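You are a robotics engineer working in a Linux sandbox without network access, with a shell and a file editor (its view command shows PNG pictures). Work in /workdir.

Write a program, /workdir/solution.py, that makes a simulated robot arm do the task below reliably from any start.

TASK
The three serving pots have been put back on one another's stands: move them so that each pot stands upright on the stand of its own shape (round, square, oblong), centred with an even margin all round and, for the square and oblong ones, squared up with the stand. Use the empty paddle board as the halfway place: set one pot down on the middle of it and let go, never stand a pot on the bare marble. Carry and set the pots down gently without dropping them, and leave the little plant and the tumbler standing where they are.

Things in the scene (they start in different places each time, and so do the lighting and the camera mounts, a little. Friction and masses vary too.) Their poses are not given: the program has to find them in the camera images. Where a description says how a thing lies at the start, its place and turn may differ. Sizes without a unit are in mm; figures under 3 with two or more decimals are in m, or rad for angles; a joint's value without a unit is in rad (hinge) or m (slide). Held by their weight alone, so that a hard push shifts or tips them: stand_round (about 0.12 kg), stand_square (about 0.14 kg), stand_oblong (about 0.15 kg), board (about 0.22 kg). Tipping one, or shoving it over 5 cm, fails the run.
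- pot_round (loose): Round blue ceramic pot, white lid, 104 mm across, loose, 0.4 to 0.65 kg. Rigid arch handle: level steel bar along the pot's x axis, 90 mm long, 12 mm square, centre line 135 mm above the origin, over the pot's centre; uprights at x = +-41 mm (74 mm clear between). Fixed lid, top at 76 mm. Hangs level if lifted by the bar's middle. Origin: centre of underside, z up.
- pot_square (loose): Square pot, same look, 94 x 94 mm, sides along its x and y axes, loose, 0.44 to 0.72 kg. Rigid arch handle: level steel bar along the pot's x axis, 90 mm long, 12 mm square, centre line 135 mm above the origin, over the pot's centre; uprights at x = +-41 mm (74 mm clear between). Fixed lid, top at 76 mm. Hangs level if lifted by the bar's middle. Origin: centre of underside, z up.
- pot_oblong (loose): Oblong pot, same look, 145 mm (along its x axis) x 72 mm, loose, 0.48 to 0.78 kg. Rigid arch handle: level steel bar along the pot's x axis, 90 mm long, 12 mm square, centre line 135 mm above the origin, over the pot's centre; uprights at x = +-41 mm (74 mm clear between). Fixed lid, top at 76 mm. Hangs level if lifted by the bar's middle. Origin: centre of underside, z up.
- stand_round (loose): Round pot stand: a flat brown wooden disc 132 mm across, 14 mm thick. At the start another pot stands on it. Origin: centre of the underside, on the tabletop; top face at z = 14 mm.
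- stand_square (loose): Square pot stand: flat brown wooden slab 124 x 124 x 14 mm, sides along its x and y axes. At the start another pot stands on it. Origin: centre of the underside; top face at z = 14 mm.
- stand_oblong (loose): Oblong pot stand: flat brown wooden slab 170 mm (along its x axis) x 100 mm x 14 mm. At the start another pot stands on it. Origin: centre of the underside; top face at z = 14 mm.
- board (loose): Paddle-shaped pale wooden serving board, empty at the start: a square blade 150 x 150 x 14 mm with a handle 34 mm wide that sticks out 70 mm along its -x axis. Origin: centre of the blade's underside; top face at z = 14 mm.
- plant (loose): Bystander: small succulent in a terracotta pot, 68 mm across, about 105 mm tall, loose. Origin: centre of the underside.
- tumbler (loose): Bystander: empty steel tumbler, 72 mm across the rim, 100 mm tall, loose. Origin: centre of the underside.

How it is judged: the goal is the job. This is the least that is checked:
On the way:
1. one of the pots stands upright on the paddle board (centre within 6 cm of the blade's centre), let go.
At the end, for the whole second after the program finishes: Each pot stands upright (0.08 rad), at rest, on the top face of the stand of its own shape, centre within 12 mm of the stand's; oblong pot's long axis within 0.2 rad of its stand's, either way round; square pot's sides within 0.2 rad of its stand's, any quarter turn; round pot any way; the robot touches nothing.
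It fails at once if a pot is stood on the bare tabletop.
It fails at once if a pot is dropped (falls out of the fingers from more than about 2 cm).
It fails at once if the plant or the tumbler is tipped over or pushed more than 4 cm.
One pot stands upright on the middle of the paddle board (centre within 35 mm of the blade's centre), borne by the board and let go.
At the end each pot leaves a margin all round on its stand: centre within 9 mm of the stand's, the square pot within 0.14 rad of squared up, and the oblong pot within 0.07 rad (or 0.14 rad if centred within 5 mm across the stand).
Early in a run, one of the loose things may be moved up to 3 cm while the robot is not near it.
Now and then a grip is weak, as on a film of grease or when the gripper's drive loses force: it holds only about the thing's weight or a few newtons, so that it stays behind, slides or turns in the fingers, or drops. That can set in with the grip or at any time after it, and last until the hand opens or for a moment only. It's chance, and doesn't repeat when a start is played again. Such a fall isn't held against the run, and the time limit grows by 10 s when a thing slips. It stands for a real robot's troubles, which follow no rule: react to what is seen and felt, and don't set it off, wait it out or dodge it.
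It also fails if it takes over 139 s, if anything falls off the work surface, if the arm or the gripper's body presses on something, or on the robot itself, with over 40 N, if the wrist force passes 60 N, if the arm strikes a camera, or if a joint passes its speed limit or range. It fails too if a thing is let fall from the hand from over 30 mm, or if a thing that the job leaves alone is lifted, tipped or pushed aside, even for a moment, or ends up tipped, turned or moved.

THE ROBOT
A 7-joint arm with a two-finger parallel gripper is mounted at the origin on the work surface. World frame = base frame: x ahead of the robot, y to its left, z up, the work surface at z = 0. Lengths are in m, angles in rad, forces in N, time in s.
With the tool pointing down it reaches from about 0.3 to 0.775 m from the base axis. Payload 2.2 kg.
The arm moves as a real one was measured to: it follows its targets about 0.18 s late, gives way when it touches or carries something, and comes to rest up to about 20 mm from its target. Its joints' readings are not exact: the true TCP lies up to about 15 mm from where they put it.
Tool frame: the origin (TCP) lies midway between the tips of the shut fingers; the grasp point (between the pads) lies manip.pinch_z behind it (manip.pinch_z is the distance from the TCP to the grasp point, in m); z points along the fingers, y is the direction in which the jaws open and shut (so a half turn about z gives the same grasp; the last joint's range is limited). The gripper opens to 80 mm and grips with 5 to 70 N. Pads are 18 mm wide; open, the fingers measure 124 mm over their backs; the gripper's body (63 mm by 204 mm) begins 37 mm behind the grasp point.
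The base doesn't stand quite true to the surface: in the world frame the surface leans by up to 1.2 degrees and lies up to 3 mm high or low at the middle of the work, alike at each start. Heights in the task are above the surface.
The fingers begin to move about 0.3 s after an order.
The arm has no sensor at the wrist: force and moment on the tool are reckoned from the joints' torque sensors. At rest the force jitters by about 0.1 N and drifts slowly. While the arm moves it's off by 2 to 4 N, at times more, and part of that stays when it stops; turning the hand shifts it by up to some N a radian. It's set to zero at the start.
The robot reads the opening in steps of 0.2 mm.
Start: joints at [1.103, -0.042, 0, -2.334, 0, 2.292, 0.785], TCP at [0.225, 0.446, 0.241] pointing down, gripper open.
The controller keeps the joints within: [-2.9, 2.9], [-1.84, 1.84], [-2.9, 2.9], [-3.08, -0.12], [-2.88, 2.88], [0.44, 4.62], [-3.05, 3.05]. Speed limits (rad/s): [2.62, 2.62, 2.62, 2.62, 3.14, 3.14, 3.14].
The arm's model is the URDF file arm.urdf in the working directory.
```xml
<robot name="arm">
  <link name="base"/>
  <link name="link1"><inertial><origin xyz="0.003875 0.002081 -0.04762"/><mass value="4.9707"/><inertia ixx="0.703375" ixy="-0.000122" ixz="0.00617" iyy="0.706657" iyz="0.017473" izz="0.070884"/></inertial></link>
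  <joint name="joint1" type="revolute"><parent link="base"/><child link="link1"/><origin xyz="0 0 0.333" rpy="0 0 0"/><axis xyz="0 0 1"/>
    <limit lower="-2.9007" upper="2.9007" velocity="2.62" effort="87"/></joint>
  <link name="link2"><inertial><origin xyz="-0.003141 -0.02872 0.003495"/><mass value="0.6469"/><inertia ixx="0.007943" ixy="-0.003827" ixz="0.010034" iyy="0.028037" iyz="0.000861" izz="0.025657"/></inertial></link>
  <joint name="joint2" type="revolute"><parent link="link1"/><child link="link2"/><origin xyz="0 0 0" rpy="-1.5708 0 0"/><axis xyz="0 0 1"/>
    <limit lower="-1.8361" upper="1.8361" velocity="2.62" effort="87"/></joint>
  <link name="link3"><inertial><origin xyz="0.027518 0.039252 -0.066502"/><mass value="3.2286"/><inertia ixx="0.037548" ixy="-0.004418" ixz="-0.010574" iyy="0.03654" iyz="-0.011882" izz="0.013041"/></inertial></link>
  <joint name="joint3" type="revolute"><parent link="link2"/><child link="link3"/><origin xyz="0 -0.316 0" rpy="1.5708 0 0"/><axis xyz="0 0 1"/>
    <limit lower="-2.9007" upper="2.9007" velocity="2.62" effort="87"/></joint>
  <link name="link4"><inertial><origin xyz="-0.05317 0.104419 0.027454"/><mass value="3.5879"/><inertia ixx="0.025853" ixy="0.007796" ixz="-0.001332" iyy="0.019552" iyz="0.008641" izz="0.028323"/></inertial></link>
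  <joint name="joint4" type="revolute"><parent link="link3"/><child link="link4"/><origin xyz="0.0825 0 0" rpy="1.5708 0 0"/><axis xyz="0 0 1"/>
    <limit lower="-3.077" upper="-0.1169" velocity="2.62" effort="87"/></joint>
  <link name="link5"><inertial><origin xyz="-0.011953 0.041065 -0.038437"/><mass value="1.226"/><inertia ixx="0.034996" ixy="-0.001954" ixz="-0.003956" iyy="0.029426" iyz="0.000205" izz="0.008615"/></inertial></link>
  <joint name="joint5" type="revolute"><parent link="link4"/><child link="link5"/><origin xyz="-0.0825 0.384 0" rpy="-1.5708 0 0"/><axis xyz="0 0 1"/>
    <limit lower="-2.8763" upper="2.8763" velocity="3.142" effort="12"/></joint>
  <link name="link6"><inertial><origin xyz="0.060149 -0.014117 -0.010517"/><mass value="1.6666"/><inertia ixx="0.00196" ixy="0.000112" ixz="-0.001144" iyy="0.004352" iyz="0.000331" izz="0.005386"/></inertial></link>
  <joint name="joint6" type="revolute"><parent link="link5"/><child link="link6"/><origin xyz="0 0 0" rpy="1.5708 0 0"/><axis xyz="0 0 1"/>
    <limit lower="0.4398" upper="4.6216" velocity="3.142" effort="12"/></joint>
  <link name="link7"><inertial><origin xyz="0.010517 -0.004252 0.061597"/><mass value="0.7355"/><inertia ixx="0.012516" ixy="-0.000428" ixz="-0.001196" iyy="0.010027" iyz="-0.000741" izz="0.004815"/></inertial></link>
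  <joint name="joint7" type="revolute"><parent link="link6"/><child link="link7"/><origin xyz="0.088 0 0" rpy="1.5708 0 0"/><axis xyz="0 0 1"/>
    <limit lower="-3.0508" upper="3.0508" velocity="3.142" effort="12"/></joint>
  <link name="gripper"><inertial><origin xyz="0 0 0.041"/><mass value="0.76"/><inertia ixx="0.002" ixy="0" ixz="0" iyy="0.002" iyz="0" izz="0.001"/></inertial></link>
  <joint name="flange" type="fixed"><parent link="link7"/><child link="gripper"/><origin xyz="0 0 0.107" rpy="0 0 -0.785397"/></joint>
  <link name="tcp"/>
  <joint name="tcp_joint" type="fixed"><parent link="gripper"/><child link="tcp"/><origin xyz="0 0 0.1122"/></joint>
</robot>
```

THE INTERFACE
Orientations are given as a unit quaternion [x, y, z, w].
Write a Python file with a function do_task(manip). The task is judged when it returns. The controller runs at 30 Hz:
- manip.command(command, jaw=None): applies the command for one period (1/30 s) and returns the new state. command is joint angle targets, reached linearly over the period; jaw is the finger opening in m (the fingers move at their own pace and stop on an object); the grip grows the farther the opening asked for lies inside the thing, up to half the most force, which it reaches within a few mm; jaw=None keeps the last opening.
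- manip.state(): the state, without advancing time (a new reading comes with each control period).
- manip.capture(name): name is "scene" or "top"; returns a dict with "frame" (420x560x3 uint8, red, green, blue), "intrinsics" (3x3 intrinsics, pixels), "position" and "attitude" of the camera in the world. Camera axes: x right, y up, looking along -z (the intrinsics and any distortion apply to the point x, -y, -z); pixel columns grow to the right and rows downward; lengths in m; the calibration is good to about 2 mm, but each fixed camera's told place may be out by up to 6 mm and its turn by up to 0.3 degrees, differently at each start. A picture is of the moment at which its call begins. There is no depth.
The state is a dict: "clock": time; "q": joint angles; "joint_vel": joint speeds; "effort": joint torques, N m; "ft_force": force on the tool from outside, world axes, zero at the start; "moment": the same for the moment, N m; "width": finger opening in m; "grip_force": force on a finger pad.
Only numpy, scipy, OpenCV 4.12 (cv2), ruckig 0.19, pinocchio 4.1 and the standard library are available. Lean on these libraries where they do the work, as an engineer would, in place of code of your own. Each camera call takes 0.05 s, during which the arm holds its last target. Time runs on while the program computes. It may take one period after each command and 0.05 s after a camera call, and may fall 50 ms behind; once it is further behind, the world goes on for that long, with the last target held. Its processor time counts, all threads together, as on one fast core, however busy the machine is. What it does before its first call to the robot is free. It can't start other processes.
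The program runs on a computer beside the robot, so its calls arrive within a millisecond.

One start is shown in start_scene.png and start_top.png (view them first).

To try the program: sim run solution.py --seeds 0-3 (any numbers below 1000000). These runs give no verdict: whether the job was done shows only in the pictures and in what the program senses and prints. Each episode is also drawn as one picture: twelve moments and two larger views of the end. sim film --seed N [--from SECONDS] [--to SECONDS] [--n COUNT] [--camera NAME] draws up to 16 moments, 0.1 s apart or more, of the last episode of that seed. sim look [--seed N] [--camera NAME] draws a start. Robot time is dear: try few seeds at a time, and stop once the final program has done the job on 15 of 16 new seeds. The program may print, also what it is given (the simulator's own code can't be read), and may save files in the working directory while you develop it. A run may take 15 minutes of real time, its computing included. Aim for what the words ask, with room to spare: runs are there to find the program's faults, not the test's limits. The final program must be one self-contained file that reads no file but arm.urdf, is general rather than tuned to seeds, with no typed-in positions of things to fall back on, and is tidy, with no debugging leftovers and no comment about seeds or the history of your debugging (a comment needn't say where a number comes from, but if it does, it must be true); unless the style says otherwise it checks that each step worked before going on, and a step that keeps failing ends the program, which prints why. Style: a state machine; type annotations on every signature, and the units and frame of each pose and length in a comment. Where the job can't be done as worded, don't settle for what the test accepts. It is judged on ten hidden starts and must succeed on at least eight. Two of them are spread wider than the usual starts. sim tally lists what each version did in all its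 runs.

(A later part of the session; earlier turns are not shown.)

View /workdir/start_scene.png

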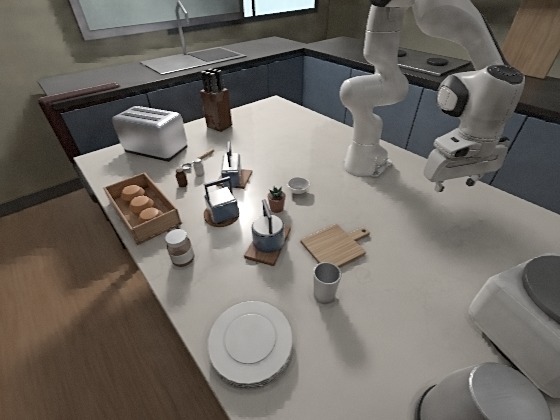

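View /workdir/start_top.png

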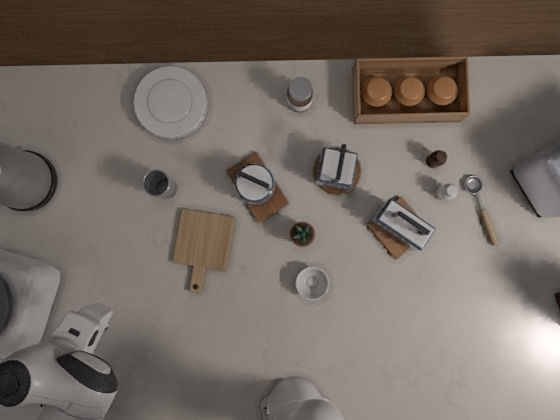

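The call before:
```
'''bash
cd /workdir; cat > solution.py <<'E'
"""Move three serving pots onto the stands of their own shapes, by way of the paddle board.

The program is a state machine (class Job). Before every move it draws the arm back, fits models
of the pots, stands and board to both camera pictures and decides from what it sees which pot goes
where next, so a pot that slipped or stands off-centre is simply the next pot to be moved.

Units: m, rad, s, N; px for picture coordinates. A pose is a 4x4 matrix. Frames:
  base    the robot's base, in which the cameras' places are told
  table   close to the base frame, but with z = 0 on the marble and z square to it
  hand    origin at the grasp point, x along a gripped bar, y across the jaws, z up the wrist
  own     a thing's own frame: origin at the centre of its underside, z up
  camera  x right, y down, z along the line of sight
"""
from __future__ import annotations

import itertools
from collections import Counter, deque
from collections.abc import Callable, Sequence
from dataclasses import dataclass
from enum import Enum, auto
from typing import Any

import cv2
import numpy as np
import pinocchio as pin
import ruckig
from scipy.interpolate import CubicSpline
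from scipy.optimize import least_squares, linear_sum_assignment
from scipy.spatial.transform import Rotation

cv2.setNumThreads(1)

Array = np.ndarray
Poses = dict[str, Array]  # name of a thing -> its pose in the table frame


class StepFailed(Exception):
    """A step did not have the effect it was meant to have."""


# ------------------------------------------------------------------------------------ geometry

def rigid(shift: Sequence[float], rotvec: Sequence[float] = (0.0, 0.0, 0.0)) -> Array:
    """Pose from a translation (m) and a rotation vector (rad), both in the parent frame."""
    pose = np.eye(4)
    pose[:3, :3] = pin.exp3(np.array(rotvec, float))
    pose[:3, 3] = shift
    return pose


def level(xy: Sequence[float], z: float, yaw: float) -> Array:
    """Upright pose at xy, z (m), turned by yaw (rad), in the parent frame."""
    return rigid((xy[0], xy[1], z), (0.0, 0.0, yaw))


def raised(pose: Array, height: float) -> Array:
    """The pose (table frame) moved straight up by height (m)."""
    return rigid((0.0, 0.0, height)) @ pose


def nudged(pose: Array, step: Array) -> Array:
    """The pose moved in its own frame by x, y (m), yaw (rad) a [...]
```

```text
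[6.6 1.8 5.  4. ] m0.16 [  1.2  13.6   0.8  -2.    6.2   6.9  -5.8  21.9 -19.8  -0. ] touch 0.3 [96, 21, 95, 21, 96, 21, 67, 18] [96.4 89.7 92.8 94.5 97.4 94.7 93.9]
[5.2 0.8 4.2 4.1] m0.17 [  1.4  14.1   1.5  -2.8   5.3   7.   -6.2  19.6 -19.   -0. ] touch 0.8 [96, 21, 96, 21, 67, 18, 70, 21] [96.4 89.  94.  92.7 97.4 92.1 93.9]
   diff [ 0.1 -0.6  0.5  0.7 -0.6  0.3  0.7 -0.2  0. ]
[5.2 1.4 7.1 4.1] m0.23 [  0.4   9.5  -2.9   1.3   6.5   5.2  -4.4  17.6 -15.4  -0. ] touch 2.5 [96, 21, 96, 21, 96, 21, 79, 21] [84.6 91.8 96.  97.7 92.  96.4 98. ]
[5.  0.7 4.6 4.1] m0.20 [  0.1   9.2  -2.9   0.3   5.1   7.2  -5.3  20.9 -15.9  -0. ] touch 3.2 [96, 21, 96, 21, 79, 21, 80, 21] [83.8 91.8 96.  97.7 96.  95.2 93.9]
   diff [ 0.1  0.9  0.6 -0.5  0.7  0.8 -0.1  0.9  0.7]
[5.2 1.3 5.8 4.3] m0.19 [  1.8  13.   -2.3   1.    5.    5.9  -5.2  18.9 -18.9  -0. ] touch 0.3 [96, 20, 96, 20, 96, 21, 73, 21] [90.1 94.8 90.2 86.4 96.1 92.9 93.2]
[5.2 0.8 4.8 4.2] m0.19 [  0.8  13.1  -2.9  -0.    7.2   6.5  -6.8  15.8 -14.9  -0. ] touch -0.3 [96, 20, 96, 21, 73, 21, 81, 21] [90.8 93.9 90.8 80.9 96.1 91.8 93.2]
   diff [-0.8 -0.4 -0.1 -0.4 -0.6 -0.5 -0.5 -0.8 -0.8]
[4.9 1.3 5.2 4. ] m0.21 [  0.7  14.6   4.6  -0.3   6.    8.6  -5.5  24.7 -15.8  -0. ] touch 0.2 [96, 21, 96, 16, 96, 21, 70, 21] [89.3 96.  90.  98.4 94.1 95.  97.3]
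[5.1 0.7 4.6 4.1] m0.18 [-0.7 13.9  3.9  0.2  8.3  7.3 -7.8 20.  -9.2 -0. ] touch 0.5 [96, 21, 96, 21, 70, 21, 70, 21] [91.  95.2 89.5 96.8 94.  95.  98. ]
   diff [-0.1 -1.1 -0.2  0.4 -1.  -0.2 -0.2 -1.5 -0.8]
[5.4 1.4 5.1 4.2] m0.25 [  1.3  11.6   0.2  -0.8   6.6   5.5  -4.7  15.5 -16.2  -0. ] touch -0.1 [96, 21, 92, 21, 96, 21, 68, 21] [ 89.1  86.1  96.3  84.  100.   94.5  95.2]
[5.2 0.8 4.5 4.2] m0.21 [  0.4  11.6  -1.5  -0.5   8.    5.8  -6.2  16.1 -12.5  -0. ] touch -0.1 [96, 21, 96, 21, 68, 21, 70, 21] [ 89.1  86.1  97.   86.3 100.   95.9  92.5]
   diff [-0.6 -0.1  0.1 -0.5 -0.2 -0.1 -0.4 -0.1 -0.7]
[5.4 1.4 5.  4. ] m0.21 [  1.2  12.8  -0.2  -1.4   6.5   6.7  -4.5  19.2 -17.1  -0. ] touch 0.5 [96, 21, 95, 20, 95, 21, 70, 20] [89.  96.  92.5 91.9 90.8 98.7 97.3]
[5.1 0.8 4.1 4.1] m0.21 [  0.3  12.5  -0.3  -1.9   8.1   5.8  -6.   13.7 -13.1  -0. ] touch 0.3 [96, 21, 95, 21, 70, 20, 77, 20] [90.4 94.4 92.5 90.5 96.9 97.4 97.3]
   diff [-0.9 -1.5 -0.4  0.4 -0.9  0.1 -0.3 -1.7 -0.5]
```

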